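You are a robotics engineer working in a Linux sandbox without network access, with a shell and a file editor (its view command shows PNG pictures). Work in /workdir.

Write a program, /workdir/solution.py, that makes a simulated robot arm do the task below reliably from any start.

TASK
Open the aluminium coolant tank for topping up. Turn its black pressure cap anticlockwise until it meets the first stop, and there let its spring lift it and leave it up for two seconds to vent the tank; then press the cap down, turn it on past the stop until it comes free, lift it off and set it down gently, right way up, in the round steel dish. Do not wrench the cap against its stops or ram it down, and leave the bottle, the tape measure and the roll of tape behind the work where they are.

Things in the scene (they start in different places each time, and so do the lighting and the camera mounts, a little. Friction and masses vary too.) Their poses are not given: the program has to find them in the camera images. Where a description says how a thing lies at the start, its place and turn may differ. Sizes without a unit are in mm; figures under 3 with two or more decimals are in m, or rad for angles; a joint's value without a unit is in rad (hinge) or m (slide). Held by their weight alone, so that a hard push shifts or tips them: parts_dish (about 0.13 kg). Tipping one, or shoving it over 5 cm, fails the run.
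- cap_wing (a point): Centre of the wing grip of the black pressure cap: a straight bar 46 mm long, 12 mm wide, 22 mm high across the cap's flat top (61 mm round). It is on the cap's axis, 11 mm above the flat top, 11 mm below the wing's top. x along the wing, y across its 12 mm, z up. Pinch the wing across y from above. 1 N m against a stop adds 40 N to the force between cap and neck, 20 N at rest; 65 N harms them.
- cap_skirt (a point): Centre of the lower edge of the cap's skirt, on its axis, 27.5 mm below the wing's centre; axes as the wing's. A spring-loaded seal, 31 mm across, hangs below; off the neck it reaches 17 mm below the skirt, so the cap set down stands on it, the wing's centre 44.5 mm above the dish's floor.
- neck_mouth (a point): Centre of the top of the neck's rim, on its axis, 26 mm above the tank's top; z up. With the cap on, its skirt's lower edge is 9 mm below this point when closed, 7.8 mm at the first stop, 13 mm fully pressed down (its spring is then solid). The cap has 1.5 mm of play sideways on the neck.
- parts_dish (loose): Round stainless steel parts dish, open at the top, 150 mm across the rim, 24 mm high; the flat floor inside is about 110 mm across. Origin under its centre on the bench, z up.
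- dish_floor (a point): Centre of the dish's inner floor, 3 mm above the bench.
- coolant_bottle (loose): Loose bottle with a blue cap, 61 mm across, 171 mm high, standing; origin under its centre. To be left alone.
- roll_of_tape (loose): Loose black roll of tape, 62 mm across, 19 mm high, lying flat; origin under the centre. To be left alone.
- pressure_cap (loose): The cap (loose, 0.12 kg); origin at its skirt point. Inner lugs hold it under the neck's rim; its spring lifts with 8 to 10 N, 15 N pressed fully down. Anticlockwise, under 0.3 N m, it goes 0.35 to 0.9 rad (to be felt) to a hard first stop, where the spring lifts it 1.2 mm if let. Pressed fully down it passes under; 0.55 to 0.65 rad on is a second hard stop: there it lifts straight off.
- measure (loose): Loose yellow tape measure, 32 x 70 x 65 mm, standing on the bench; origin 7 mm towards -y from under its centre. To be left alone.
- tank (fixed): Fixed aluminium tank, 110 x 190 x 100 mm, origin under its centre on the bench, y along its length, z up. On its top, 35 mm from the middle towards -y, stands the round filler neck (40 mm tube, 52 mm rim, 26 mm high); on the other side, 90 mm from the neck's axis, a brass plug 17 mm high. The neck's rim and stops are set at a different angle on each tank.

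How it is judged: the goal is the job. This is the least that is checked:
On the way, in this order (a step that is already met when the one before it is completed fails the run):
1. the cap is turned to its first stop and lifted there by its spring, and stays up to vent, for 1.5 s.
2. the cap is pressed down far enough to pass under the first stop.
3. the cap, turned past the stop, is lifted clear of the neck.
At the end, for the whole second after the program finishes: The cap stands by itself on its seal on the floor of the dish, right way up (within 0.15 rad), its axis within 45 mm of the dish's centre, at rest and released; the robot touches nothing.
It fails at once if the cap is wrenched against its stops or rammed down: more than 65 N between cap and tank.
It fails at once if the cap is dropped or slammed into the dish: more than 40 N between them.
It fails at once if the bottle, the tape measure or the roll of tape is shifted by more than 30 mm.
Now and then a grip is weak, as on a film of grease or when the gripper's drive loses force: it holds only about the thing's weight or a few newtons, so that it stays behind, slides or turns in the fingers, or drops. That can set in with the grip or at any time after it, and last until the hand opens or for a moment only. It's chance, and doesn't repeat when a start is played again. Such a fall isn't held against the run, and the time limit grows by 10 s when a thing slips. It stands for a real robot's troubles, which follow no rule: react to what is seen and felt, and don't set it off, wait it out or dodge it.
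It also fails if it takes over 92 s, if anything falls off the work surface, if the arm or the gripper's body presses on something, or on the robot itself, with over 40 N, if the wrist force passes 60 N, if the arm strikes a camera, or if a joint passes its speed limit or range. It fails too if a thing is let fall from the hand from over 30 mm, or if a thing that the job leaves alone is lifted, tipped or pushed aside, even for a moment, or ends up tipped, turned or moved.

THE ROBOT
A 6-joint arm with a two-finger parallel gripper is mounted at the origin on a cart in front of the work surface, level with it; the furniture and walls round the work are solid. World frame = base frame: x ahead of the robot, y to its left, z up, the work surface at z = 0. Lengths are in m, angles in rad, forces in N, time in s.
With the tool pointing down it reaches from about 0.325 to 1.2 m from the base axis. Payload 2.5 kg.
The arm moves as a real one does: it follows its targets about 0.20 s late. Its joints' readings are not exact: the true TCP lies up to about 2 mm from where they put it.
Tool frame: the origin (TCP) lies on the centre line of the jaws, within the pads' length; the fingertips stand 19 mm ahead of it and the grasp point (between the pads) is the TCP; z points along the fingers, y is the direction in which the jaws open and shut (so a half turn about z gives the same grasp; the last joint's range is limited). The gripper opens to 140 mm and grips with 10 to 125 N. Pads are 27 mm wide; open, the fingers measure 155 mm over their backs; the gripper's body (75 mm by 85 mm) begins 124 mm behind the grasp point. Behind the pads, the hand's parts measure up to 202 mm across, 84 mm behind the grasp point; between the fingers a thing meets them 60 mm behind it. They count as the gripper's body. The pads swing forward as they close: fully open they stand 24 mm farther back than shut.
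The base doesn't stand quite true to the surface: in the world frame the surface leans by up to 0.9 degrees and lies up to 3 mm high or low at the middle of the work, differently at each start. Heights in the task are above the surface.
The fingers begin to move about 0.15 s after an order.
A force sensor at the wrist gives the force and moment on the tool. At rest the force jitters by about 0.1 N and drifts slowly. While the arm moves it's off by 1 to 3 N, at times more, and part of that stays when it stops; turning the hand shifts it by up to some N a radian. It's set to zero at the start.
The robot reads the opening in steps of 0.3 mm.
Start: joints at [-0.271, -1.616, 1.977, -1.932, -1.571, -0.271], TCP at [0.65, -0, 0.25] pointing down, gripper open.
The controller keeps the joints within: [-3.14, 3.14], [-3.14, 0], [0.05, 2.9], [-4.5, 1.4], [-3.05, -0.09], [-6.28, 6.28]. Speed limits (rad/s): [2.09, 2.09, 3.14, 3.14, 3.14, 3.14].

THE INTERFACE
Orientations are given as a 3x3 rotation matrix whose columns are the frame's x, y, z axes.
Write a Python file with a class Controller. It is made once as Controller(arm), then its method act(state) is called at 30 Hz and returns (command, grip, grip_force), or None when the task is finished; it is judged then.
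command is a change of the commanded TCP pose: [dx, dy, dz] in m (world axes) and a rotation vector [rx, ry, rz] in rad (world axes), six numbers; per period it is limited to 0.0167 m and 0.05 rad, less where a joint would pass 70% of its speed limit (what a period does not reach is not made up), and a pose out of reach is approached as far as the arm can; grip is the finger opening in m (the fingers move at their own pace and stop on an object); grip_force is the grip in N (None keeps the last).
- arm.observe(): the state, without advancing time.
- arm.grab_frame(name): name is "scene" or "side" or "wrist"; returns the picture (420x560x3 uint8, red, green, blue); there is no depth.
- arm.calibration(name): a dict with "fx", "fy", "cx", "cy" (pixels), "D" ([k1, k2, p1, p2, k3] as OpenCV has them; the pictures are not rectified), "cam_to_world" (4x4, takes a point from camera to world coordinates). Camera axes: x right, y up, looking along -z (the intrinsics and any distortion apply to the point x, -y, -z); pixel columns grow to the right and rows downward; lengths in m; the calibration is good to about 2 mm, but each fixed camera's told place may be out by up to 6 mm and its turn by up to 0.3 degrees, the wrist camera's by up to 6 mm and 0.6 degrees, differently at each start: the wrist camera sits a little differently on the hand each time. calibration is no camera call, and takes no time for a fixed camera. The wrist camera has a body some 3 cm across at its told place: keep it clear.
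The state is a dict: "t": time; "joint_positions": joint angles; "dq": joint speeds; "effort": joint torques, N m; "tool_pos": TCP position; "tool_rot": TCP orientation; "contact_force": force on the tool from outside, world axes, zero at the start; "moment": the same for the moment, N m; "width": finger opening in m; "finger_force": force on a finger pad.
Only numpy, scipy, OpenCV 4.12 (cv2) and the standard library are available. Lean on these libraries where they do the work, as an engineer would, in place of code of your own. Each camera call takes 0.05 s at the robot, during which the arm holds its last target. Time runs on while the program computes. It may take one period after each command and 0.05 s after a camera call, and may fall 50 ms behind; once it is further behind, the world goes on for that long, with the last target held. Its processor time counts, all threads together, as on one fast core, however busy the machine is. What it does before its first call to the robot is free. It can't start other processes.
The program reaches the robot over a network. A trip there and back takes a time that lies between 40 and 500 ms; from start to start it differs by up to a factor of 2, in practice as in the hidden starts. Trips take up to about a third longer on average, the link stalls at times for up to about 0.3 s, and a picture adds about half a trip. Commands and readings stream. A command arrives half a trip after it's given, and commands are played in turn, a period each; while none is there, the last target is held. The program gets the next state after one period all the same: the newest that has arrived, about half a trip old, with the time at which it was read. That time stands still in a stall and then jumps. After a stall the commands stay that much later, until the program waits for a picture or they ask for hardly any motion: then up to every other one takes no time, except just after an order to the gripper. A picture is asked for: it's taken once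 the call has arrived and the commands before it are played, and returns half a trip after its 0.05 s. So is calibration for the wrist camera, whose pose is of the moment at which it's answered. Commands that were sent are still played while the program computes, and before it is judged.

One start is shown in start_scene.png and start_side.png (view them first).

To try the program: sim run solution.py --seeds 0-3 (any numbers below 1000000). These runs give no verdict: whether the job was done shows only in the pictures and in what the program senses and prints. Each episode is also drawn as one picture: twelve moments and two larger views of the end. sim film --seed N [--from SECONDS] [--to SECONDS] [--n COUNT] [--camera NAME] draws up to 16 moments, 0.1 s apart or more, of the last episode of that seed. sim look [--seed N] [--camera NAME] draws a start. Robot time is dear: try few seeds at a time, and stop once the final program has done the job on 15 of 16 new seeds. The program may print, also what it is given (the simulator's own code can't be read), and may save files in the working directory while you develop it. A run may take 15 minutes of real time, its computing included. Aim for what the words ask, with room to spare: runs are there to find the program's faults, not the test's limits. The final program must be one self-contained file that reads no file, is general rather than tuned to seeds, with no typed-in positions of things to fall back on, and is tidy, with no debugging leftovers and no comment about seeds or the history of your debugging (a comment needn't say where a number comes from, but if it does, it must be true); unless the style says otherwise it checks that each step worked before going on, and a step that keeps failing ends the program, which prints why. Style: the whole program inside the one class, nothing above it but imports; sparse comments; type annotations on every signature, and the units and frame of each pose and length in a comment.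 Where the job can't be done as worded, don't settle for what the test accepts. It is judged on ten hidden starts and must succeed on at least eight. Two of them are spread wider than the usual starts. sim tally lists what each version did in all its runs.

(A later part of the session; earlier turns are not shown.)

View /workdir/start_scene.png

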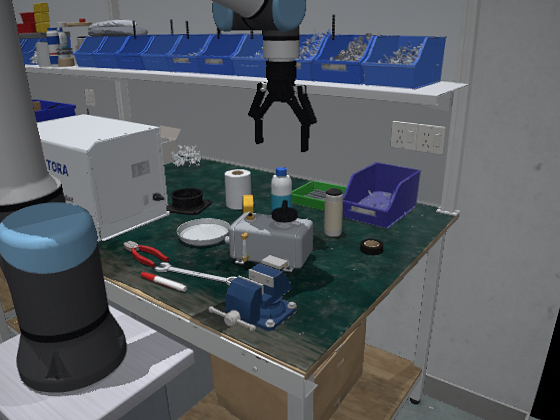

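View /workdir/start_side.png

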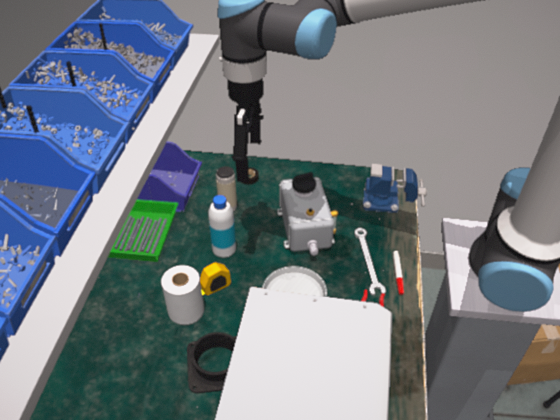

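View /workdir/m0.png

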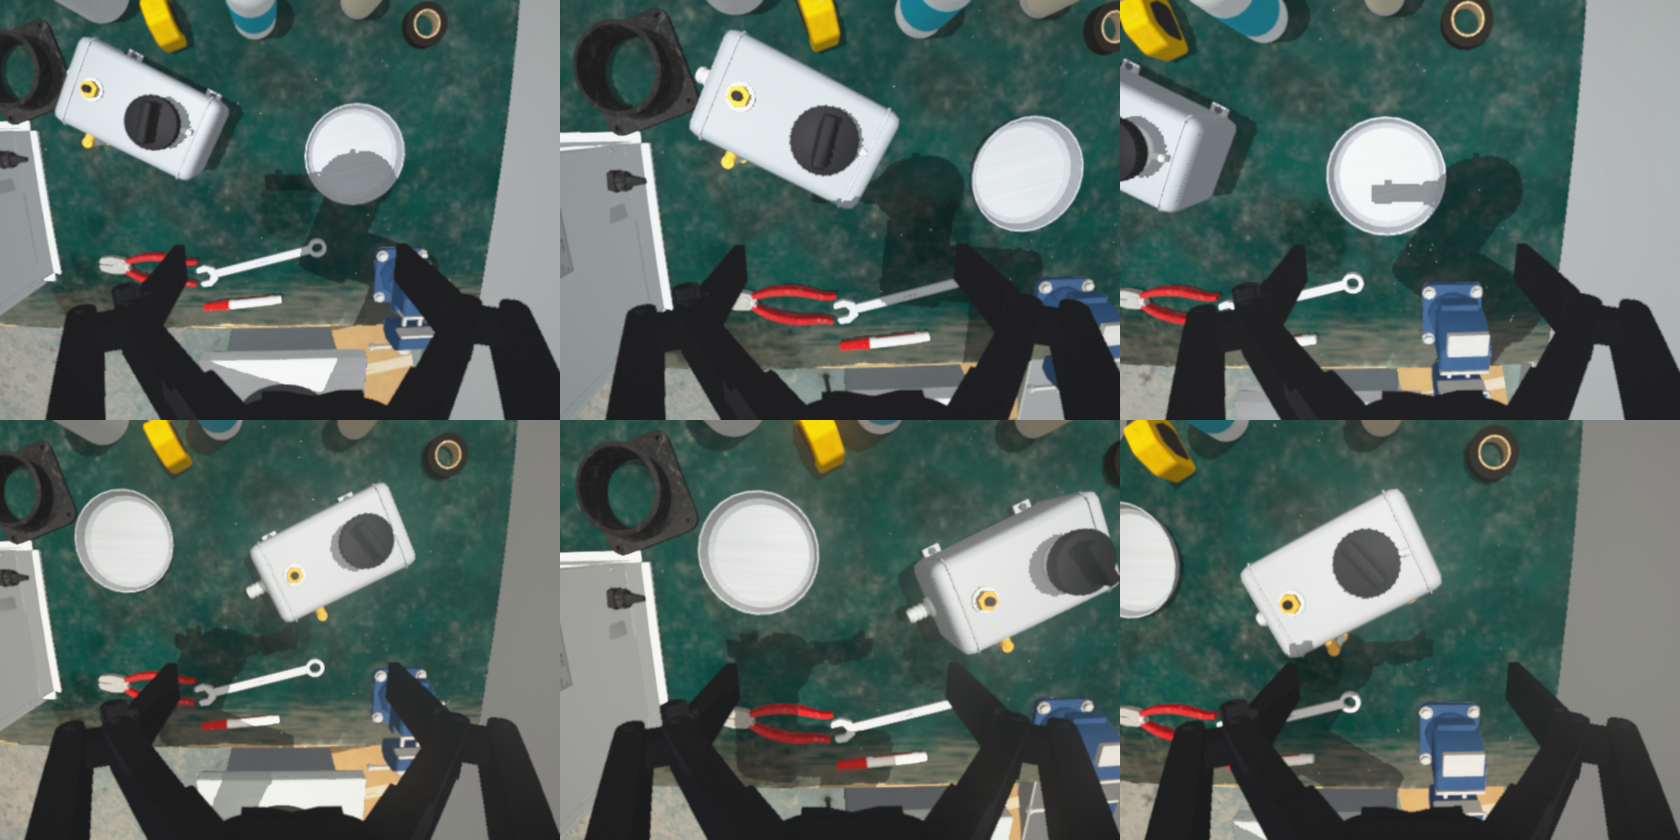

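```bash
cd /workdir; cat > vis.py <<'E'
import cv2,numpy as np,pickle,glob
def proj(c,P):
    T=c['cam_to_world']; q=(P-T[:3,3])@T[:3,:3]; x=q[...,0]/-q[...,2]; y=q[...,1]/q[...,2]
    k=1+c['D'][0]*(x*x+y*y); return np.stack([c['fx']*x*k+c['cx'],c['fy']*y*k+c['cy']],-1).astype(np.float32)
def rect(im,c,ctr,half,res):
    a=np.arange(-half,half+res/2,res); X,Y=np.meshgrid(ctr[0]-a,ctr[1]-a,indexing='ij')
    return cv2.remap(im,proj(c,np.stack([X,Y,np.full_like(X,ctr[2])],-1)),None,cv2.INTER_CUBIC)
E
python3 -c "
from vis import *
rows=[];top=[]
for f in sorted(glob.glob('data/p_*')):
  r=pickle.load(open(f,'rb'))
  top.append(rect(r[3][1],r[3][2],[.6,0,.13],.4,.001)[...,::-1])
cv2.imwrite('m0.png',np.hstack(top))
F=sorted(glob.glob('data/p_*'))
o=[]
for f,i,(u,v) in [(0,3,(152,122)),(0,4,(266,140)),(1,3,(366,120)),(1,5,(246,143))]:
  im=pickle.load(open(F[f],'rb'))[i][1][v-45:v+45,u-45:u+45].astype(float)
  m=np.median(im[30:60,30:60]); print(m)
  o.append(cv2.resize(np.clip((im-m)*5+120,0,255).astype(np.uint8),None,fx=4.5,fy=4.5,interpolation=cv2.INTER_CUBIC)[...,::-1])
cv2.imwrite('m1.png',np.hstack(o))
"
```

View /workdir/m0.png

View /workdir/m1.png

```text
61.0
63.0
82.0
83.0
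```

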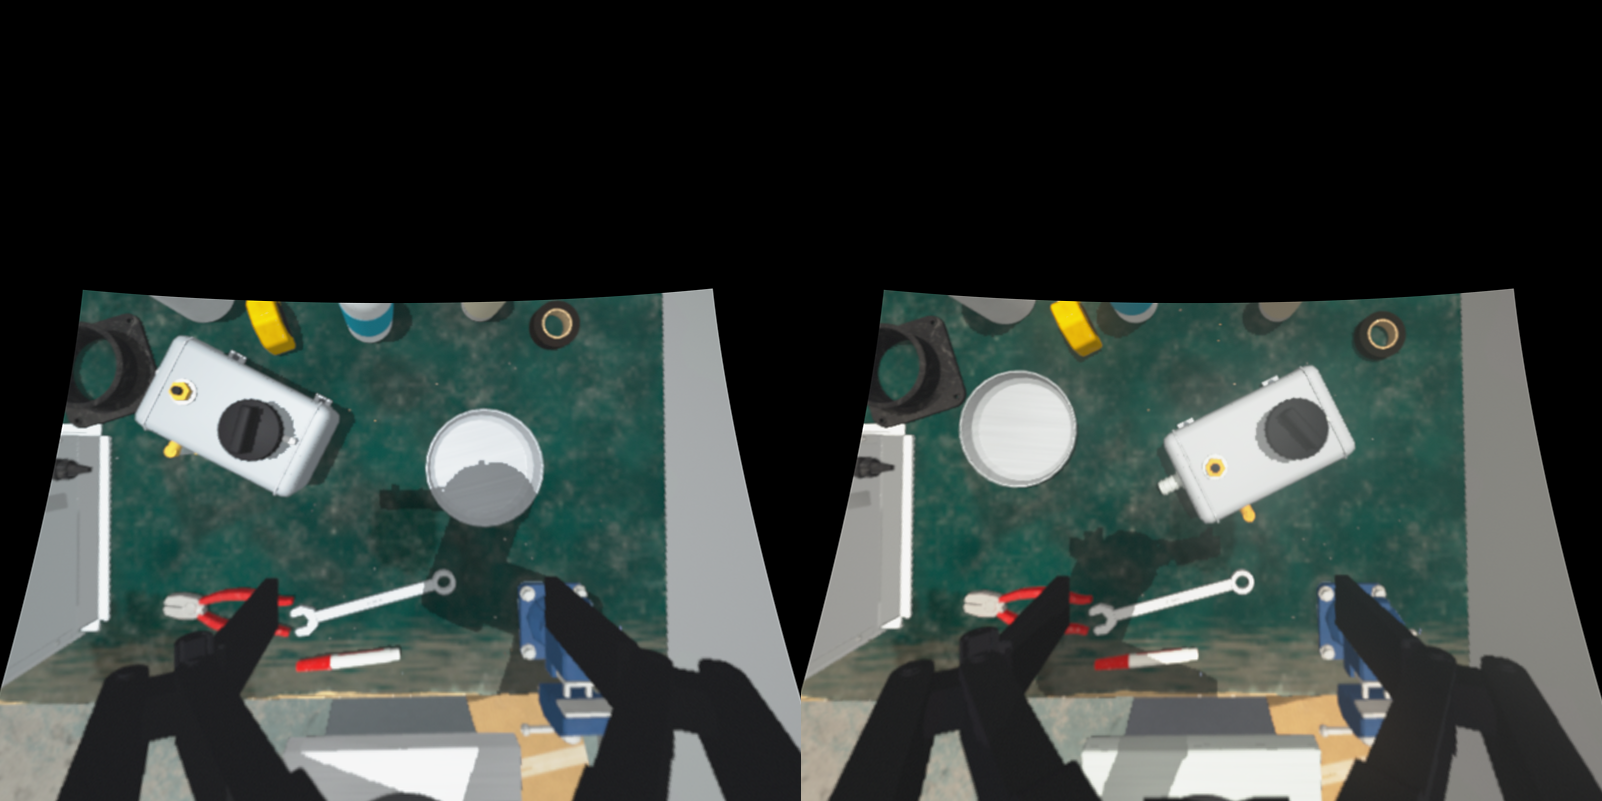

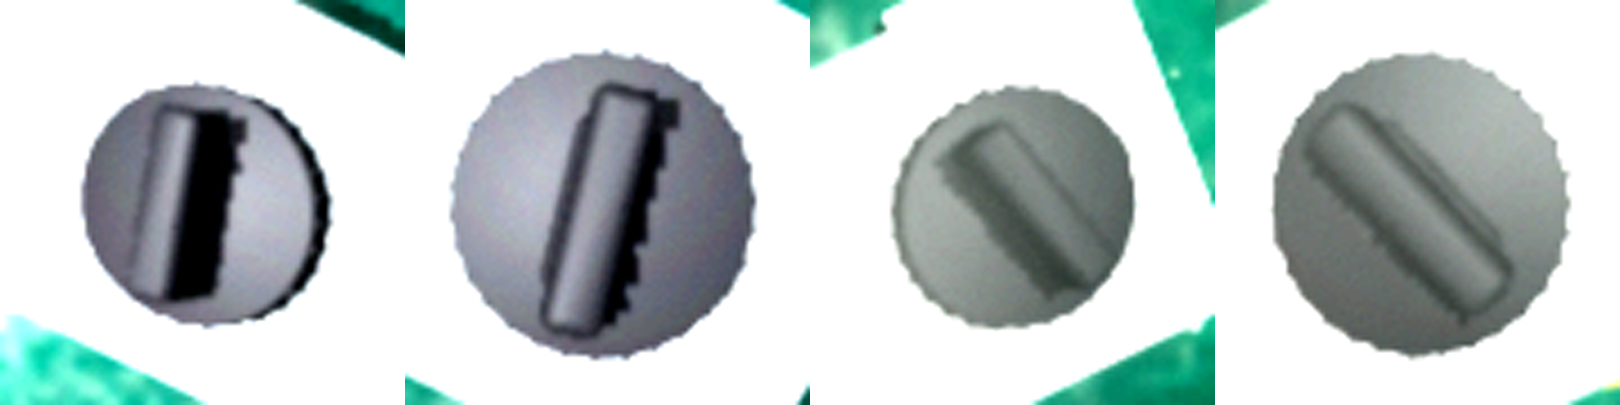

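```bash
cd /workdir; cat > core.py <<'E'
from __future__ import annotations
from typing import Any, Generator
import cv2
import numpy as np
from scipy import ndimage
from scipy.optimize import least_squares
from scipy.spatial.transform import Rotation
import pickle,time

class Controller:
    DT=1/30
    CAP_R=0.0305; TOP_Z=0.1335; SKIRT=0.0165; WING_H=0.022; TIP=0.019
    def __init__(self, arm):
        cv2.setNumThreads(1)
        self.arm=arm; self.state=arm.observe()
        self.pos=np.array(self.state['tool_pos'],float); self.yaw=0.0
        self.opening=0.14; self.grip=20.0
        self.log=[]; self.shots=[]; self.tag=''
        self.steps=self.job()
    def act(self,state):
        self.state=state
        p,y=self.pos.copy(),self.yaw
        R=state['tool_rot']
        self.log.append((self.tag,state['t'],*self.pos,self.yaw,*state['tool_pos'],np.arctan2(R[1,0],R[0,0]),*state['contact_force'],*state['moment'],state['width'],state['finger_force']))
        try: next(self.steps)
        except StopIteration:
            pickle.dump((self.log,self.shots),open(f'/workdir/data/r_{self.shots[0][0].sum()}.pkl','wb')); print(self.shots[0][0].sum()); return None
        return np.r_[self.pos-p,0,0,self.yaw-y],self.opening,self.grip
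    def wait(self,s):
        for _ in range(round(s/self.DT)): yield
    def move(self,pos,yaw=None,speed=0.25,settle=0.45):
        p0,y0=self.pos.copy(),self.yaw; yaw=y0 if yaw is None else yaw
        n=int(np.ceil(max(np.linalg.norm(pos-p0)/speed,abs(yaw-y0)/0.85,0.3)/self.DT))
        for s in (1-np.cos(np.linspace(0,np.pi,n+1)[1:]))/2:
            self.pos=p0+s*(pos-p0); self.yaw=y0+s*(yaw-y0); yield
        yield from self.wait(settle)
    def shoot(self):
        s=(self.arm.grab_frame('wrist'),self.arm.calibration('wrist')); self.shots.append(s+(self.tag,self.pos.copy(),self.yaw)); return s
    @staticmethod
    def plan_view(shot,centre,half,res):
        image,cal=shot[:2]; T=np.asarray(cal['cam_to_world'])
        corner=centre-[half,half,0]-T[:3,3]
        H=np.diag([1,-1,-1])@T[:3,:3].T@np.column_stack([[res,0,0],[0,res,0],corner])
        K=np.array([[cal['fx'],0,cal['cx']],[0,cal['fy'],cal['cy']],[0,0,1]])
        n=2*round(half/res)+1
        u,v=cv2.initUndistortRectifyMap(K,np.asarray(cal['D'],float),np.linalg.inv(H),np.eye(3),(n,n),cv2.CV_32FC1)
        return cv2.remap(image.astype(np.float32),u,v,cv2.INTER_LINEAR)
    @staticmethod
    def ring(a,b):
        n=int(b)+1; r=np.hypot(*np.mgrid[-n:n+1,-n:n+1]); k=((r>=a)&(r<=b)).astype(np.float32); return k/k.sum()
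    def find_cap(self,shot):
        res=.002; c=np.r_[shot[1]['cam_to_world'][:2,3],self.TOP_Z-.005]; half=.4
        v=self.plan_view(shot,c,half,res); g=np.log(v.min(2)+10)
        seen=cv2.erode((v.max(2)>0).astype(np.uint8),np.ones((37,37)))
        sc=(cv2.filter2D(g,-1,self.ring(.034/res,.044/res))-cv2.filter2D(g,-1,self.ring(0,.028/res)))*seen
        _,s,_,uv=cv2.minMaxLoc(sc); print('cap',s)
        return np.r_[c[:2]-half+res*np.array(uv),self.TOP_Z]
    def fit_cap(self,shot,guess):
        res=.0005; half=.05; eye=shot[1]['cam_to_world'][:3,3]
        c=guess.copy()
        for it in range(2):
            g=cv2.GaussianBlur(self.plan_view(shot,c,half,res).min(2),(0,0),1)
            m=(g.shape[0]-1)/2
            pol=cv2.warpPolar(g,(100,120),(m,m),100,cv2.INTER_LINEAR)
            d=np.gradient(np.log(pol+10),axis=1)[:,40:86]
            r=(40+d.argmax(1))*res; a=np.arange(120)*2*np.pi/120
            pts=c[:2]+r[:,None]*np.c_[np.cos(a),np.sin(a)]
            k=(eye[2]-c[2])/(eye[2]-c[2]+self.SKIRT)
            def miss(x):
                low=eye[:2]+k*(x[:2]-eye[:2])
                return np.minimum(np.linalg.norm(pts-x[:2],axis=1)-x[2],np.linalg.norm(pts-low,axis=1)-k*x[2])
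            f=least_squares(miss,np.r_[c[:2],self.CAP_R],loss='cauchy',f_scale=.0005,x_scale=.001)
            c[:2]=f.x[:2]
        w=c+[0,0,self.WING_H/2]
        g=self.plan_view(shot,c,.032,res).mean(2); g=g-cv2.GaussianBlur(np.minimum(g,np.median(g)*1.3),(0,0),6)
        gx=ndimage.gaussian_filter(g,1.5,order=(0,1)); gy=ndimage.gaussian_filter(g,1.5,order=(1,0))
        Y,X=np.mgrid[-64:65,-64:65]*res; ins=np.hypot(X,Y)<.021
        X,Y,gx,gy=X[ins],Y[ins],gx[ins],gy[ins]
        A=np.radians(np.arange(180))
        e=[ (np.bincount(((-X*np.sin(a)+Y*np.cos(a))/.001+22).astype(int),-gx*np.sin(a)+gy*np.cos(a))**2).sum() for a in A]
        print('fit',f.x.round(4),np.mean(abs(f.fun)<.001),np.argmax(e),max(e)/np.median(e))
        return c,A[np.argmax(e)]
    def job(self):
        yield from self.move(self.pos+[-.13,0,.07])
        shot=self.shoot(); cap=self.find_cap(shot); cap,a=self.fit_cap(shot,cap)
        a=(a+2.35)%np.pi-2.35
        est=[];M=[]
        for y in (a+np.pi/2,a):
            yield from self.move(cap+[0,0,.065],y)
            c,w=self.fit_cap(self.shoot(),cap); est.append(c[:2]); M.append(np.c_[np.eye(2),[[np.cos(y),-np.sin(y)],[np.sin(y),np.cos(y)]]])
        x=np.linalg.solve(np.vstack(M),np.concatenate(est)); print(x)
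        cap[:2]=x[:2]; a+=(w-a+np.pi/2)%np.pi-np.pi/2
        self.opening=.03
        yield from self.move(cap+[0,0,.065],a,settle=1.0); self.shoot()
        yield from self.move(cap+[0,0,self.TIP+.008],a,speed=.06)
        self.tag='touch'; F=lambda:self.state['contact_force']-f0
        f0=self.state['contact_force'].copy()
        while F()[2]<4 and self.pos[2]>.14:
            self.pos=self.pos-[0,0,.004*self.DT]; yield
        zt=self.state['tool_pos'][2]; print('touch',zt)
        yield from self.wait(.5)
        yield from self.move(np.r_[self.pos[:2],zt+.003])
        f0=self.state['contact_force'].copy(); m0=self.state['moment'].copy(); Mz=lambda:-(self.state['moment']-m0)[2]
        self.tag='grip'; self.opening=0.0
        yield from self.wait(1.2); self.shoot()
        def comply():
            self.pos=self.pos+np.r_[np.clip(F()[:2]*.0001,-.002,.002),0]*self.DT
        for i in range(30): comply(); yield
        for stage in (0,1):
            self.tag=f'turn{stage}'; y0=self.yaw
            while Mz()<.42 and self.yaw-y0<1.1:
                self.yaw+=.1*self.DT; comply(); yield
            self.tag=f'stop{stage}'; print('stop',self.yaw-y0)
            yield from self.wait(.6)
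            yield from self.move(self.pos,self.yaw-.05)
            if stage: break
            self.tag='up'
            for i in range(60):
                self.pos=self.pos+[0,0,np.clip(F()[2]*.0003,-.002,.002)*self.DT]; comply(); yield
            self.tag='press'; z0=self.pos[2]
            while F()[2]<20 and z0-self.pos[2]<.012:
                self.pos=self.pos-[0,0,.002*self.DT]; comply(); yield
            yield from self.wait(.6)
        self.tag='lift'
        for i in range(150):
            if F()[2]<-8: break
            self.pos=self.pos+[0,0,.006*self.DT]; comply(); yield
        yield from self.wait(.5); self.shoot()
E
cat > plot.py <<'E'
import pickle,sys,numpy as np,glob,os,cv2
f=f'data/r_{sys.argv[1]}.pkl' if len(sys.argv)>1 and sys.argv[1]!='-' else max(glob.glob('data/r_*'),key=os.path.getmtime)
L,S=pickle.load(open(f,'rb')); tags=[l[0] for l in L]; A=np.array([l[1:] for l in L])
t0,t1=(float(sys.argv[2]),float(sys.argv[3])) if len(sys.argv)>3 else (next(A[i,0] for i in range(len(A)) if 'touch' in tags[i]),A[-1,0])
m=(A[:,0]>=t0)&(A[:,0]<=t1); tags=[t for t,k in zip(tags,m) if k]; A=A[m]
P=[('z mm cmd/meas',np.clip(A[:,[3,7]]*1e3,140,170)),('xy mm',(A[:,[1,5,2,6]]-A[0,[1,1,2,2]]).clip(-.006,.006)*1e3),('yaw',A[:,[4,8]]),('F',A[:,9:12]),('M',A[:,12:15]),('width',A[:,15:16].clip(0,.022)*1e3),('ff',A[:,16:17])]
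W,H=1600,170; im=np.full((H*len(P),W,3),255,np.uint8); X=60+(A[:,0]-t0)/(t1-t0)*(W-70)
for k,(n,Y) in enumerate(P):
    lo,hi=Y.min(),Y.max()+1e-9
    for v in np.linspace(lo,hi,5):
        y=int(k*H+H-10-(v-lo)/(hi-lo)*(H-25)); cv2.line(im,(60,y),(W,y),(220,)*3); cv2.putText(im,f'{v:.2f}',(0,y),0,.42,(0,0,0))
    for j in range(Y.shape[1]): cv2.polylines(im,[np.c_[X,k*H+H-10-(Y[:,j]-lo)/(hi-lo)*(H-25)].astype(np.int32)],False,[(0,0,255),(0,150,0),(255,0,0),(0,0,0)][j])
    cv2.putText(im,n,(70,k*H+25),0,.5,(0,0,0))
q=0
for i in range(len(A)):
    if i==0 or tags[i]!=tags[i-1]: q+=1; cv2.line(im,(int(X[i]),0),(int(X[i]),len(im)),(180,)*3); cv2.putText(im,f'{tags[i]} {A[i,0]:.1f}',(int(X[i]),12+(q%4)*30),0,.42,(0,0,0))
cv2.imwrite('m0.png',im)
E
sim run core.py --seeds 0 && python3 plot.py
```

View /workdir/m0.png

```text
seed 0: stopped at 9.75 s: the force at the wrist passed 60 N (9.75 s, 0.06 s of it while the program computed)
  peaks (forces smoothed over 0.04 s; joint_speed as a share of its limit): {'wrist_N': 63.96, 'joint_speed': 0.41}
  printed:
    cap 1.1535377502441406
    fit [0.5696 0.1502 0.0299] 0.95 165 23.533624105018234
    fit [0.5765 0.1433 0.0304] 0.9833333333333333 165 87.81702469379182
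    fit [0.5709 0.1485 0.0305] 1.0 69 2.3733538150161397
    [ 0.576287    0.1487153  -0.00518361 -0.00165032]
seed 0 drawn, picture: /workdir/pics/film_3_0.png
1 run
Traceback (most recent call last):
  File "/workdir/plot.py", line 2, in <module>
    f=f'data/r_{sys.argv[1]}.pkl' if len(sys.argv)>1 and sys.argv[1]!='-' else max(glob.glob('data/r_*'),key=os.path.getmtime)
                                                                               ~~~^^^^^^^^^^^^^^^^^^^^^^^^^^^^^^^^^^^^^^^^^^^^
ValueError: max() iterable argument is empty
```

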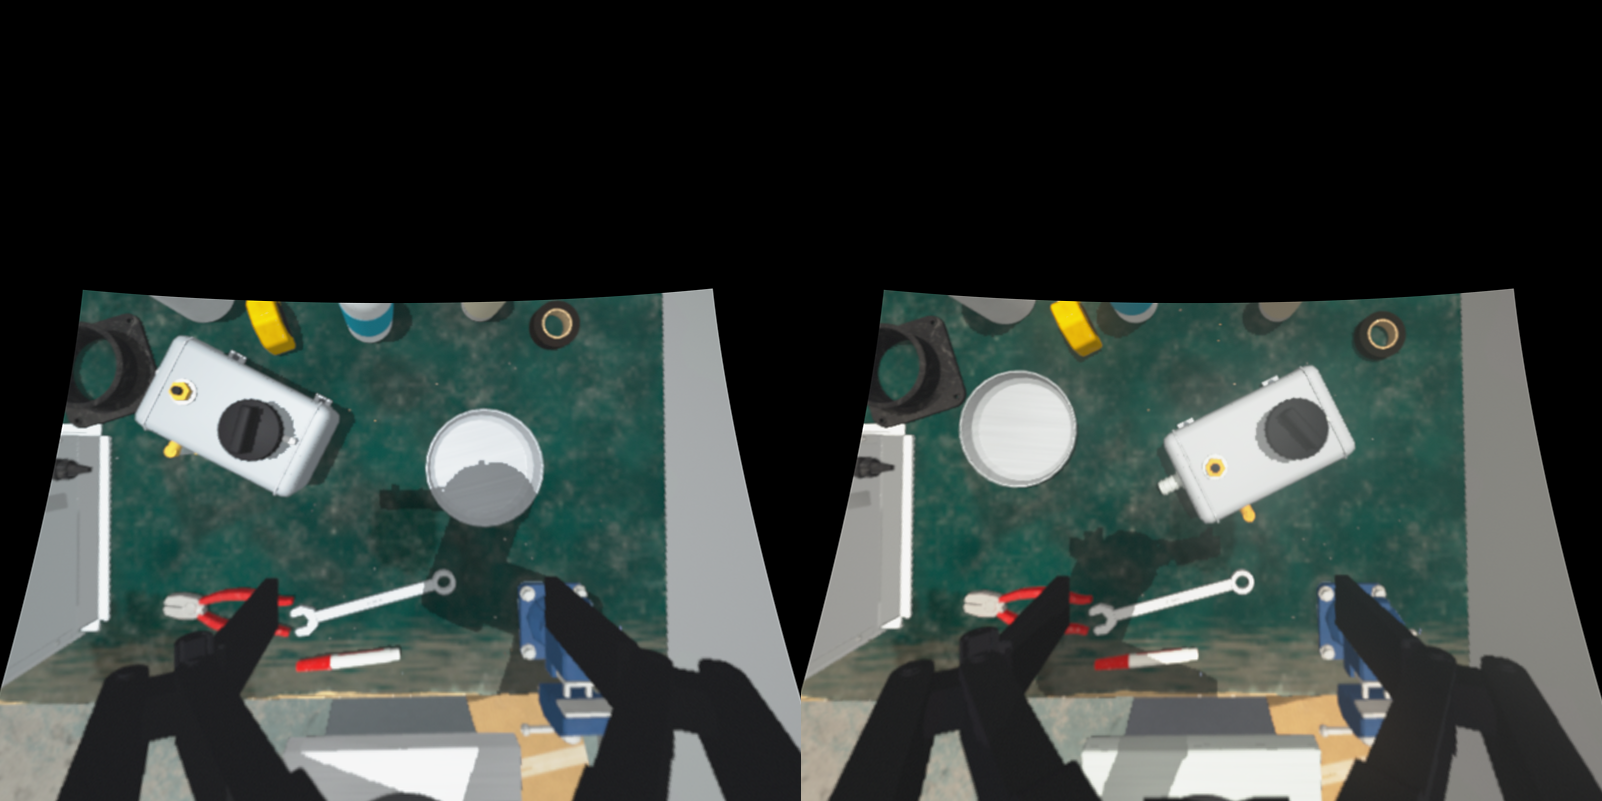

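```bash
cd /workdir; python3 - <<'E'
s=open('core.py').read()
s=s.replace("cap[:2]=x[:2]; a+=(w-a+np.pi/2)%np.pi-np.pi/2","cap[:2]=x[:2]")
s=s.replace("        try: next(self.steps)","        if np.linalg.norm(state['contact_force'])>42: self.steps=iter(())\n        try: next(self.steps)")
s=s.replace("speed=.06","speed=.025")
open('core.py','w').write(s)
E
sim run core.py --seeds 0 && python3 plot.py; cat > shots.py <<'E'
import pickle,sys,numpy as np,glob,os,cv2
f=f'data/r_{sys.argv[1]}.pkl' if len(sys.argv)>1 else max(glob.glob('data/r_*'),key=os.path.getmtime)
L,S=pickle.load(open(f,'rb')); I=[s[0][...,::-1] for s in S]
while len(I)%3: I.append(I[0]*0)
cv2.imwrite('m1.png',np.vstack([np.hstack(I[i:i+3]) for i in range(0,len(I),3)]))
E
python3 shots.py
```

View /workdir/m0.png

View /workdir/m1.png

```text
seed 0: ran (46.03 s)
  peaks (forces smoothed over 0.04 s; joint_speed as a share of its limit): {'wrist_N': 30.01, 'joint_speed': 0.41}
  printed:
    cap 1.1535377502441406
    fit [0.5696 0.1502 0.0299] 0.95 165 23.533624105018234
    fit [0.5765 0.1433 0.0304] 0.975 165 89.42576572558484
    fit [0.5708 0.1485 0.0305] 1.0 69 2.4460942067738207
    [ 0.57627575  0.14873689 -0.00517715 -0.0016584 ]
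    touch 0.1558623112023998
    stop 0.8966666666666663
    stop 0.640000000000001
    68524392
seed 0 drawn, picture: /workdir/pics/film_4_0.png
1 run
```

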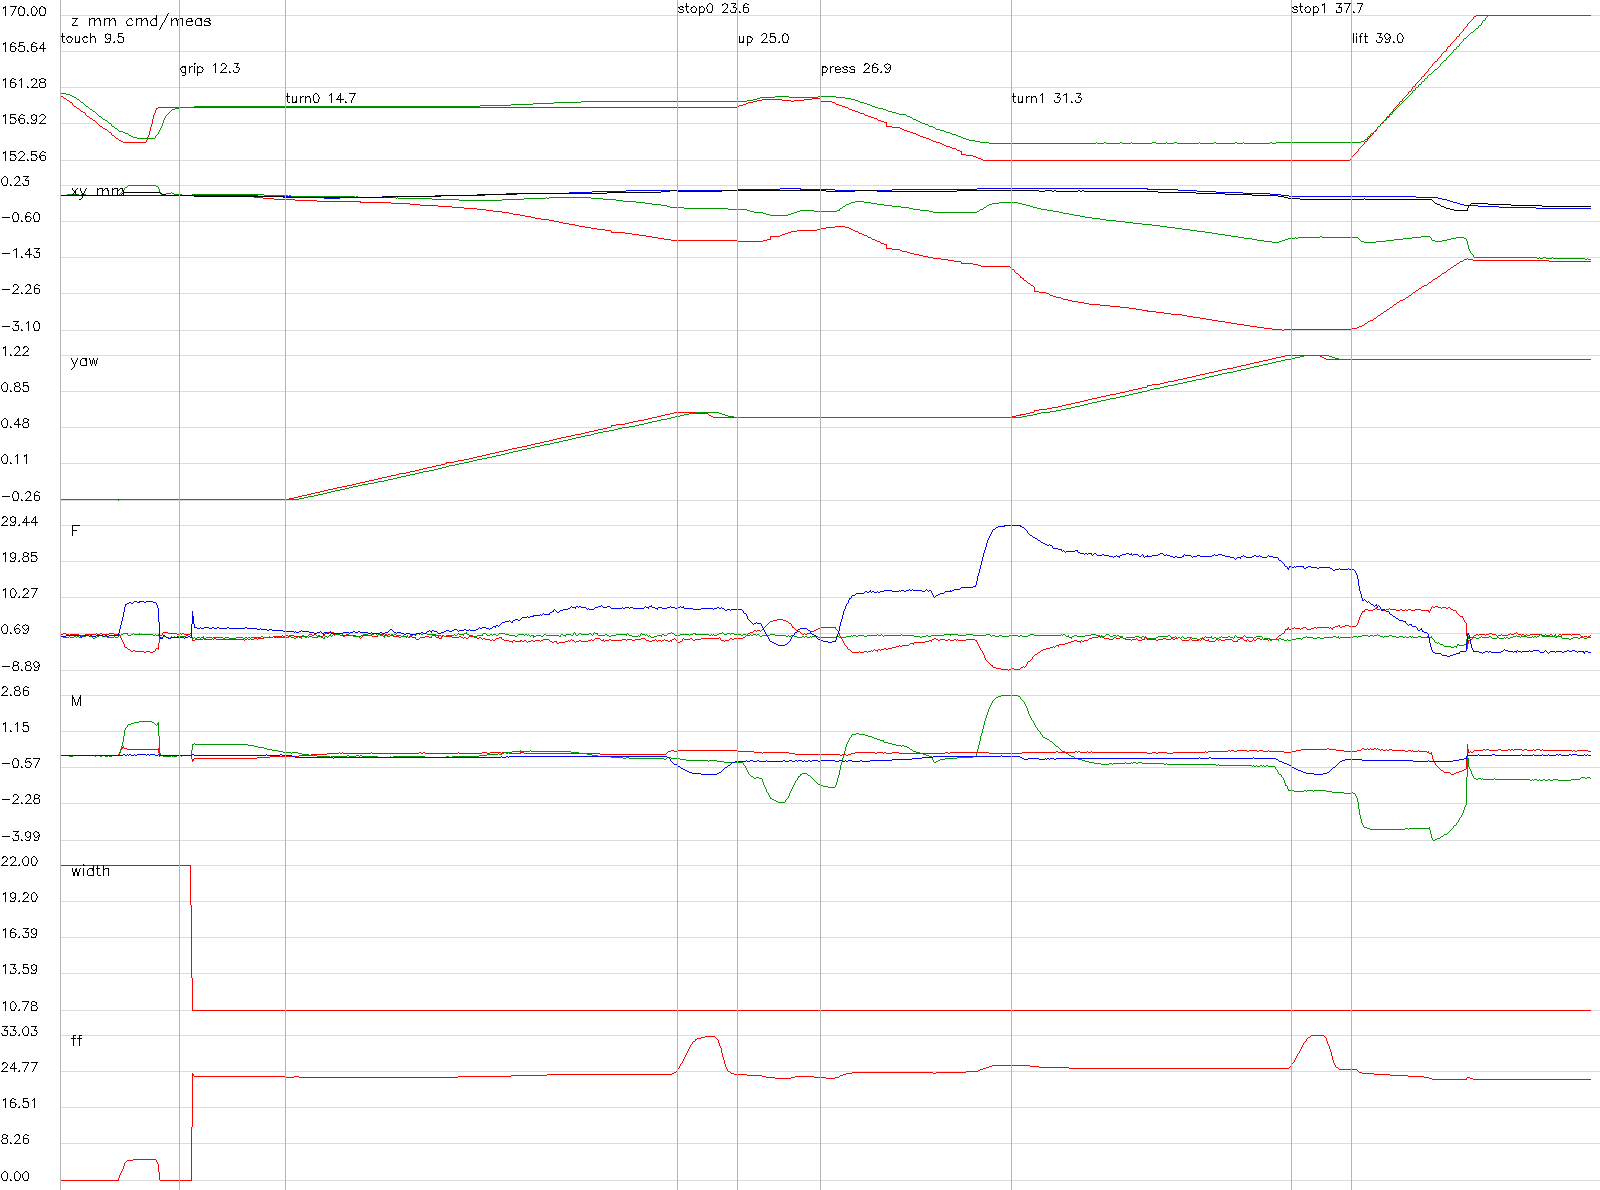

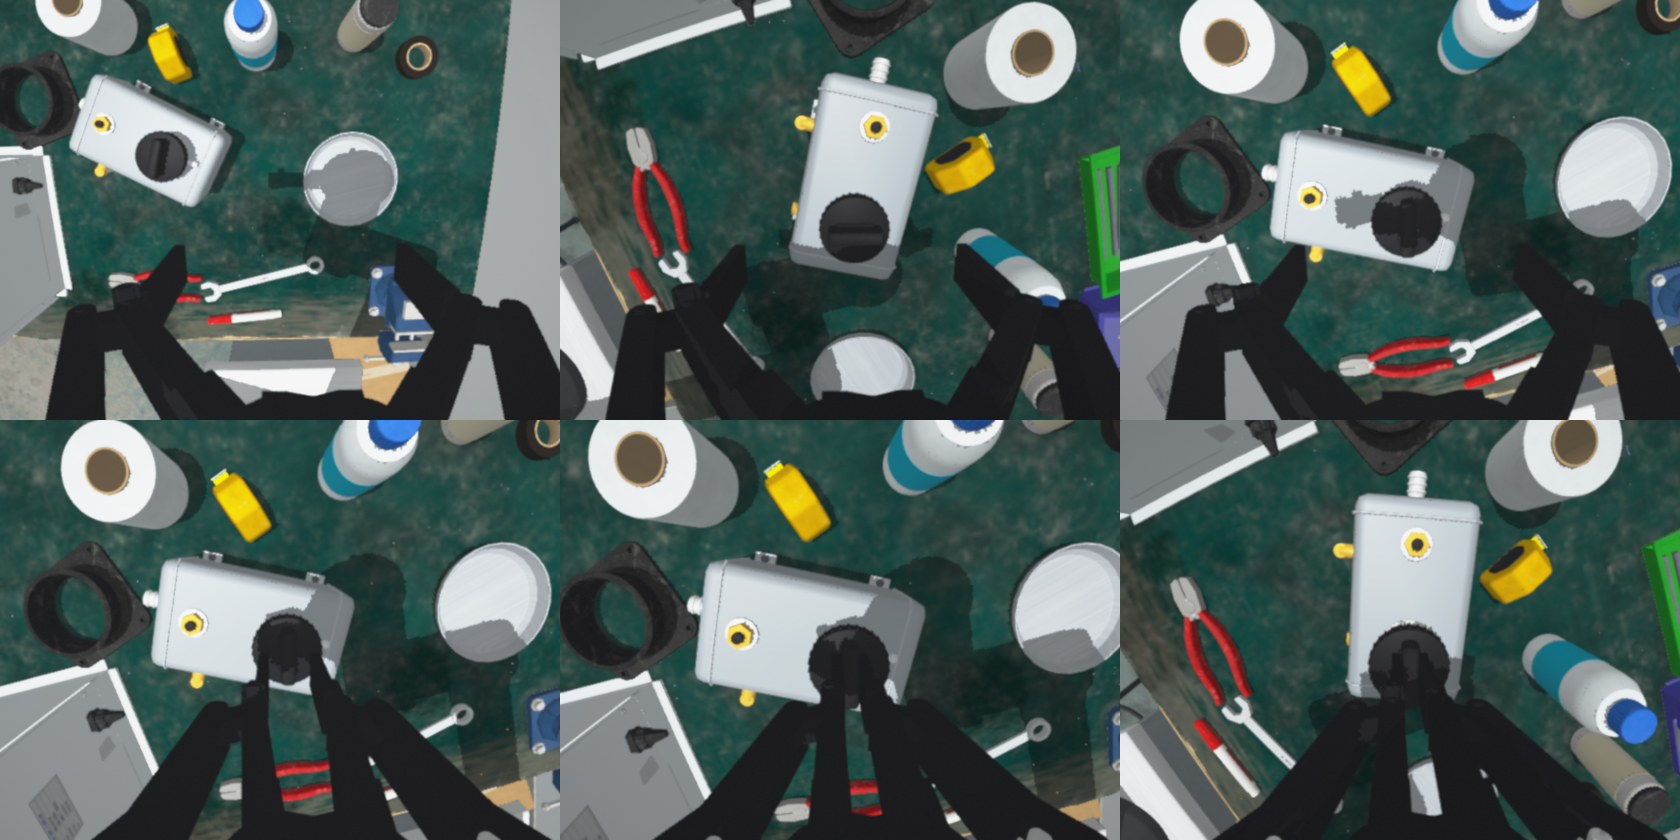

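```bash
cd /workdir; python3 - <<'E'
import pickle,numpy as np
np.set_printoptions(precision=3,suppress=True,linewidth=200)
L,S=pickle.load(open('data/r_68524392.pkl','rb')); A=np.array([l[1:] for l in L])
def sh(a,b,k):
    for i in np.where((A[:,0]>a)&(A[:,0]<b))[0][::k]: print(L[i][0],np.r_[A[i,0],A[i,[3,7]]*1e3,A[i,[4,8]],A[i,9:15],A[i,15]*1e3,A[i,16]])
    print()
sh(12.2,13,2);sh(14,23,15);sh(23.1,25,2);sh(31,37,15);sh(37.2,38.3,2);sh(39,46,8)
E
```

View /workdir/pics/film_4_0.png

```text
touch [ 12.208 158.862 158.769  -0.262  -0.262   0.512  -0.162  -0.171  -0.009  -0.022  -0.014  29.993   0.   ]
grip [ 12.275 158.862 158.818  -0.262  -0.262   0.635  -0.161  -0.399  -0.005  -0.01   -0.     29.993   0.   ]
grip [ 12.342 158.862 158.839  -0.262  -0.262   0.676  -0.062  -0.335  -0.005  -0.02   -0.002  29.993   0.   ]
grip [ 12.408 158.862 158.851  -0.262  -0.262   0.431   0.029  -0.348  -0.006  -0.015  -0.005  29.993   0.   ]
grip [ 12.475 158.862 158.856  -0.262  -0.262   0.48    0.038  -0.094  -0.     -0.013  -0.009  28.982   0.   ]
grip [ 12.533 158.862 158.858  -0.262  -0.262   0.629   0.099  -0.215   0.001  -0.015  -0.011  15.839   0.   ]
grip [ 12.608 158.862 158.953  -0.262  -0.262  -0.999  -0.425   2.367  -0.142   0.566   0.019  10.784  23.557]
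grip [ 12.675 158.862 158.958  -0.262  -0.262  -0.861  -0.425   2.187  -0.137   0.53    0.015  10.784  23.551]
grip [ 12.742 158.862 158.956  -0.262  -0.262  -0.774  -0.465   2.253  -0.137   0.515   0.022  10.784  23.549]
grip [ 12.808 158.862 158.958  -0.262  -0.262  -0.633  -0.13    2.2    -0.139   0.518   0.017  10.784  23.549]
grip [ 12.875 158.862 158.957  -0.262  -0.262  -0.895  -0.276   2.212  -0.135   0.52    0.016  10.784  23.549]
grip [ 12.942 158.862 158.956  -0.262  -0.262  -0.827  -0.407   2.158  -0.146   0.514   0.023  10.784  23.548]

grip [ 14.017 158.862 158.959  -0.262  -0.262  -0.605  -0.388   2.064  -0.121   0.439   0.021  10.784  23.528]
grip [ 14.517 158.862 158.965  -0.262  -0.262  -0.14   -0.172   1.423  -0.055   0.199   0.01   10.784  23.474]
turn0 [ 15.008 158.862 158.966  -0.225  -0.25   -0.109  -0.291   1.192  -0.021   0.1    -0.107  10.784  23.456]
turn0 [ 15.517 158.862 158.968  -0.175  -0.201  -0.13   -0.275   0.971   0.064  -0.031  -0.11   10.784  23.413]
turn0 [ 16.017 158.862 158.97   -0.125  -0.151   0.081   0.357   1.009   0.115  -0.028  -0.106  10.784  23.411]
turn0 [ 16.517 158.862 158.972  -0.075  -0.101   0.213   0.582   1.1     0.108  -0.048  -0.11   10.784  23.416]
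turn0 [ 17.017 158.862 158.977  -0.025  -0.058   0.219   0.049   1.087   0.1    -0.078  -0.108  10.784  23.414]
turn0 [ 17.5   158.862 158.982   0.025  -0.01   -0.23   -0.196   0.809   0.085  -0.049  -0.106  10.784  23.415]
turn0 [ 18.017 158.862 158.997   0.075   0.042  -0.236   0.487   1.07    0.113  -0.097  -0.111  10.784  23.414]
turn0 [ 18.517 158.862 159.014   0.125   0.092  -0.268   0.105   1.608   0.105  -0.066  -0.104  10.784  23.45 ]
turn0 [ 19.017 158.862 159.047   0.175   0.142  -0.305  -0.145   1.633   0.101  -0.031  -0.102  10.784  23.507]
turn0 [ 19.508 158.862 159.106   0.225   0.191  -0.609   0.291   2.852   0.119   0.066  -0.088  10.784  23.599]
turn0 [ 20.008 158.862 159.218   0.275   0.241  -1.313   0.55    4.31    0.11    0.198  -0.06   10.784  23.742]
turn0 [ 20.517 158.862 159.341   0.325   0.292  -1.295   0.106   5.708   0.101   0.193  -0.06   10.784  23.878]
turn0 [ 21.008 158.862 159.453   0.375   0.341  -1.692   0.511   6.837   0.099   0.19   -0.051  10.784  23.996]
turn0 [ 21.517 158.862 159.547   0.425   0.392  -1.368   0.461   7.531   0.096   0.09   -0.05   10.784  24.077]
turn0 [ 22.008 158.862 159.585   0.475   0.441  -1.023   0.532   7.738   0.057  -0.049  -0.044  10.784  24.077]
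turn0 [ 22.517 158.862 159.599   0.525   0.487  -0.86    0.698   7.695   0.07   -0.116  -0.05   10.784  24.073]

turn0 [ 23.117 158.862 159.611   0.585   0.542  -0.999  -0.067   7.677   0.042  -0.153  -0.053  10.784  24.073]
turn0 [ 23.183 158.862 159.609   0.592   0.549  -1.405   0.122   7.17    0.055  -0.154  -0.041  10.784  24.073]
turn0 [ 23.25  158.862 159.61    0.598   0.555  -1.117   0.13    7.649   0.056  -0.153  -0.044  10.784  24.072]
turn0 [ 23.308 158.862 159.612   0.605   0.561  -1.181   0.379   7.45    0.059  -0.161  -0.047  10.784  24.073]
turn0 [ 23.375 158.862 159.611   0.612   0.568  -0.98    0.291   7.464   0.058  -0.166  -0.049  10.784  24.073]
turn0 [ 23.442 158.862 159.607   0.618   0.575  -1.407   0.841   7.637   0.204  -0.083  -0.112  10.784  24.082]
turn0 [ 23.517 158.862 159.606   0.625   0.582  -1.287   1.024   7.633   0.213  -0.121  -0.27   10.784  24.131]
turn0 [ 23.583 158.862 159.61    0.632   0.589  -0.596   0.465   7.51    0.208  -0.143  -0.405  10.784  24.376]
stop0 [ 23.65  158.862 159.611   0.635   0.595  -1.328  -0.009   7.457   0.215  -0.16   -0.494  10.784  25.048]
stop0 [ 23.717 158.862 159.614   0.635   0.602  -1.305   0.37    7.871   0.222  -0.178  -0.573  10.784  26.055]
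stop0 [ 23.783 158.862 159.619   0.635   0.609  -0.629   0.561   7.842   0.217  -0.201  -0.644  10.784  27.267]
stop0 [ 23.808 158.862 159.621   0.635   0.611  -0.719   0.53    7.469   0.232  -0.2    -0.681  10.784  27.757]
stop0 [ 23.917 158.862 159.629   0.635   0.622  -0.776   0.32    7.295   0.242  -0.232  -0.784  10.784  30.022]
stop0 [ 23.983 158.862 159.633   0.635   0.627  -0.899   0.518   7.464   0.242  -0.232  -0.829  10.784  31.167]
stop0 [ 24.05  158.862 159.638   0.635   0.63   -0.794   0.721   7.07    0.235  -0.246  -0.865  10.784  31.869]
stop0 [ 24.058 158.862 159.637   0.635   0.631  -0.833   0.553   7.012   0.241  -0.243  -0.861  10.784  31.932]
stop0 [ 24.058 158.862 159.637   0.635   0.631  -0.833   0.553   7.012   0.241  -0.243  -0.861  10.784  31.932]
stop0 [ 24.058 158.862 159.637   0.633   0.631  -0.833   0.553   7.012   0.241  -0.243  -0.861  10.784  31.932]
stop0 [ 24.308 158.862 159.639   0.622   0.634  -0.674   0.387   7.279   0.235  -0.247  -0.892  10.784  32.672]
stop0 [ 24.383 158.862 159.641   0.606   0.634  -0.668   0.309   7.299   0.243  -0.253  -0.898  10.784  32.69 ]
stop0 [ 24.45  158.862 159.64    0.591   0.634  -0.515   0.349   7.314   0.235  -0.244  -0.896  10.784  32.708]
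stop0 [ 24.5   158.862 159.641   0.585   0.634  -0.648   0.252   7.348   0.245  -0.249  -0.88   10.784  32.674]
stop0 [ 24.583 158.862 159.637   0.585   0.63   -0.451   0.576   7.674   0.239  -0.269  -0.844  10.784  31.665]
stop0 [ 24.65  158.862 159.633   0.585   0.622  -1.076   0.67    7.537   0.247  -0.293  -0.751  10.784  29.61 ]
stop0 [ 24.717 158.862 159.626   0.585   0.611  -1.363   0.414   7.061   0.231  -0.318  -0.623  10.784  27.071]
stop0 [ 24.783 158.862 159.62    0.585   0.601  -1.147   0.78    7.15    0.236  -0.344  -0.498  10.784  25.156]
stop0 [ 24.85  158.862 159.618   0.585   0.594  -0.572   0.471   6.922   0.22   -0.336  -0.406  10.784  24.402]
stop0 [ 24.908 158.862 159.615   0.585   0.59   -0.937   0.695   7.118   0.219  -0.334  -0.344  10.784  24.195]
stop0 [ 24.983 158.862 159.617   0.585   0.587  -0.652   0.422   7.159   0.213  -0.335  -0.301  10.784  24.111]

press [ 31.017 152.56  154.541   0.585   0.585  -8.622   0.121  28.98    0.1     2.801  -0.026  10.784  26.118]
turn1 [ 31.5   152.56  154.539   0.612   0.589  -8.504   0.199  28.95    0.096   2.686  -0.096  10.784  26.124]
turn1 [ 32.017 152.56  154.578   0.662   0.634  -3.606   0.343  24.622   0.16    0.862  -0.166  10.784  25.714]
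turn1 [ 32.517 152.56  154.594   0.712   0.671  -1.946   0.225  22.28    0.155   0.121  -0.147  10.784  25.539]
turn1 [ 33.017 152.56  154.603   0.762   0.72   -1.149   0.124  21.723   0.167  -0.304  -0.141  10.784  25.435]
turn1 [ 33.517 152.56  154.604   0.812   0.77   -0.899   0.145  21.157   0.146  -0.399  -0.132  10.784  25.409]
turn1 [ 34.017 152.56  154.605   0.862   0.82   -1.194  -0.22   21.845   0.126  -0.353  -0.13   10.784  25.421]
turn1 [ 34.392 152.56  154.604   0.912   0.858  -0.925  -0.469  21.175   0.115  -0.378  -0.119  10.784  25.416]
turn1 [ 35.    152.56  154.605   0.962   0.919  -0.813  -0.296  20.786   0.127  -0.416  -0.125  10.784  25.403]
turn1 [ 35.517 152.56  154.604   1.012   0.97   -0.99   -0.581  21.199   0.141  -0.414  -0.126  10.784  25.405]
turn1 [ 36.017 152.56  154.603   1.062   1.02   -1.088  -0.508  21.653   0.193  -0.445  -0.142  10.784  25.401]
turn1 [ 36.517 152.56  154.604   1.112   1.07   -0.631  -0.343  20.707   0.22   -0.473  -0.124  10.784  25.386]

turn1 [ 37.25  152.56  154.604   1.185   1.144  -0.889  -0.887  21.185   0.194  -0.517  -0.134  10.784  25.386]
turn1 [ 37.317 152.56  154.604   1.192   1.15   -0.856  -0.932  20.9     0.192  -0.568  -0.159  10.784  25.382]
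turn1 [ 37.383 152.56  154.61    1.198   1.157   0.016  -1.016  20.598   0.166  -0.787  -0.214  10.784  25.337]
turn1 [ 37.45  152.56  154.613   1.205   1.164   0.446  -0.809  19.712   0.173  -0.962  -0.305  10.784  25.327]
turn1 [ 37.517 152.56  154.617   1.212   1.17    1.106  -1.059  19.067   0.154  -1.2    -0.357  10.784  25.344]
turn1 [ 37.583 152.56  154.622   1.218   1.177   1.832  -0.928  18.195   0.14   -1.485  -0.402  10.784  25.404]
turn1 [ 37.65  152.56  154.624   1.225   1.184   1.883  -1.023  18.348   0.164  -1.634  -0.466  10.784  25.716]
stop1 [ 37.717 152.56  154.626   1.225   1.19    1.974  -0.876  18.227   0.192  -1.648  -0.553  10.784  26.568]
stop1 [ 37.775 152.56  154.626   1.225   1.196   1.958  -0.876  18.297   0.208  -1.684  -0.616  10.784  27.495]
stop1 [ 37.85  152.56  154.63    1.225   1.203   1.96   -0.614  18.481   0.254  -1.684  -0.693  10.784  28.896]
stop1 [ 37.908 152.56  154.632   1.225   1.209   2.04   -0.789  18.483   0.264  -1.682  -0.749  10.784  30.048]
stop1 [ 37.983 152.56  154.635   1.225   1.216   2.29   -0.422  18.066   0.291  -1.666  -0.817  10.784  31.42 ]
stop1 [ 38.05  152.56  154.637   1.225   1.22    1.924  -0.341  18.16    0.304  -1.666  -0.849  10.784  32.142]
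stop1 [ 38.108 152.56  154.638   1.225   1.222   1.918  -0.332  18.366   0.306  -1.656  -0.867  10.784  32.598]
stop1 [ 38.183 152.56  154.641   1.225   1.223   2.111  -0.448  18.191   0.289  -1.683  -0.866  10.784  32.841]
stop1 [ 38.25  152.56  154.64    1.225   1.224   2.103  -0.563  18.159   0.296  -1.671  -0.876  10.784  32.918]

lift [ 39.05  152.76  154.631   1.175   1.175   2.688  -0.342  17.985   0.192  -1.779  -0.178  10.784  25.086]
lift [ 39.308 154.36  154.806   1.175   1.175   6.596   0.132   9.567   0.322  -3.28   -0.219  10.784  24.282]
lift [ 39.583 155.96  156.041   1.175   1.175   7.102   0.201   7.925   0.31   -3.511  -0.24   10.784  24.115]
lift [ 39.85  157.56  157.476   1.175   1.175   7.2    -0.006   6.511   0.282  -3.495  -0.245  10.784  23.966]
lift [ 40.117 159.16  158.921   1.175   1.175   6.815  -0.205   4.589   0.232  -3.481  -0.25   10.784  23.811]
lift [ 40.383 160.76  160.367   1.175   1.175   6.995  -0.171   3.105   0.215  -3.473  -0.259  10.784  23.666]
lift [ 40.65  162.36  161.815   1.175   1.175   6.956  -0.241   1.998   0.169  -3.443  -0.267  10.784  23.516]
lift [ 40.917 163.96  163.117   1.175   1.175   8.007  -0.665  -3.77   -0.117  -3.97   -0.279  10.784  22.999]
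lift [ 41.183 165.56  164.481   1.175   1.175   7.611  -2.667  -5.022  -0.78   -3.75   -0.284  10.784  22.904]
lift [ 41.45  167.16  165.997   1.175   1.175   6.579  -2.918  -4.659  -0.819  -3.244  -0.23   10.784  22.935]
lift [ 41.717 168.76  167.468   1.175   1.175  -3.257   0.78    0.538   0.499   0.267   0.037  10.784  23.4  ]
lift [ 41.983 170.36  168.719   1.175   1.175   0.44   -0.384  -4.221   0.25   -1.104   0.015  10.784  22.91 ]
lift [ 42.25  171.96  170.313   1.175   1.175   0.785  -0.39   -4.216   0.258  -1.128   0.016  10.784  22.903]
lift [ 42.508 173.56  171.864   1.175   1.175   0.349  -0.519  -3.9     0.252  -1.12    0.019  10.784  22.907]
lift [ 42.783 175.16  173.512   1.175   1.175   0.771  -0.107  -3.915   0.27   -1.158   0.018  10.784  22.906]
lift [ 43.05  176.76  175.114   1.175   1.175   0.585   0.026  -4.011   0.263  -1.15    0.016  10.784  22.899]
lift [ 43.317 178.36  176.712   1.175   1.175   0.416  -0.157  -3.803   0.264  -1.16    0.014  10.784  22.9  ]
lift [ 43.583 179.96  178.313   1.175   1.175   0.249  -0.151  -4.147   0.253  -1.156   0.018  10.784  22.9  ]
lift [ 43.85  181.56  179.915   1.175   1.175   0.254  -0.142  -3.973   0.237  -1.171   0.018  10.784  22.9  ]
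lift [ 44.117 182.56  181.372   1.175   1.175   0.417  -0.565  -3.745   0.211  -1.132   0.028  10.784  22.936]
lift [ 44.383 182.56  182.305   1.175   1.175  -0.086  -0.518  -4.411   0.213  -1.057   0.024  10.784  22.95 ]
```

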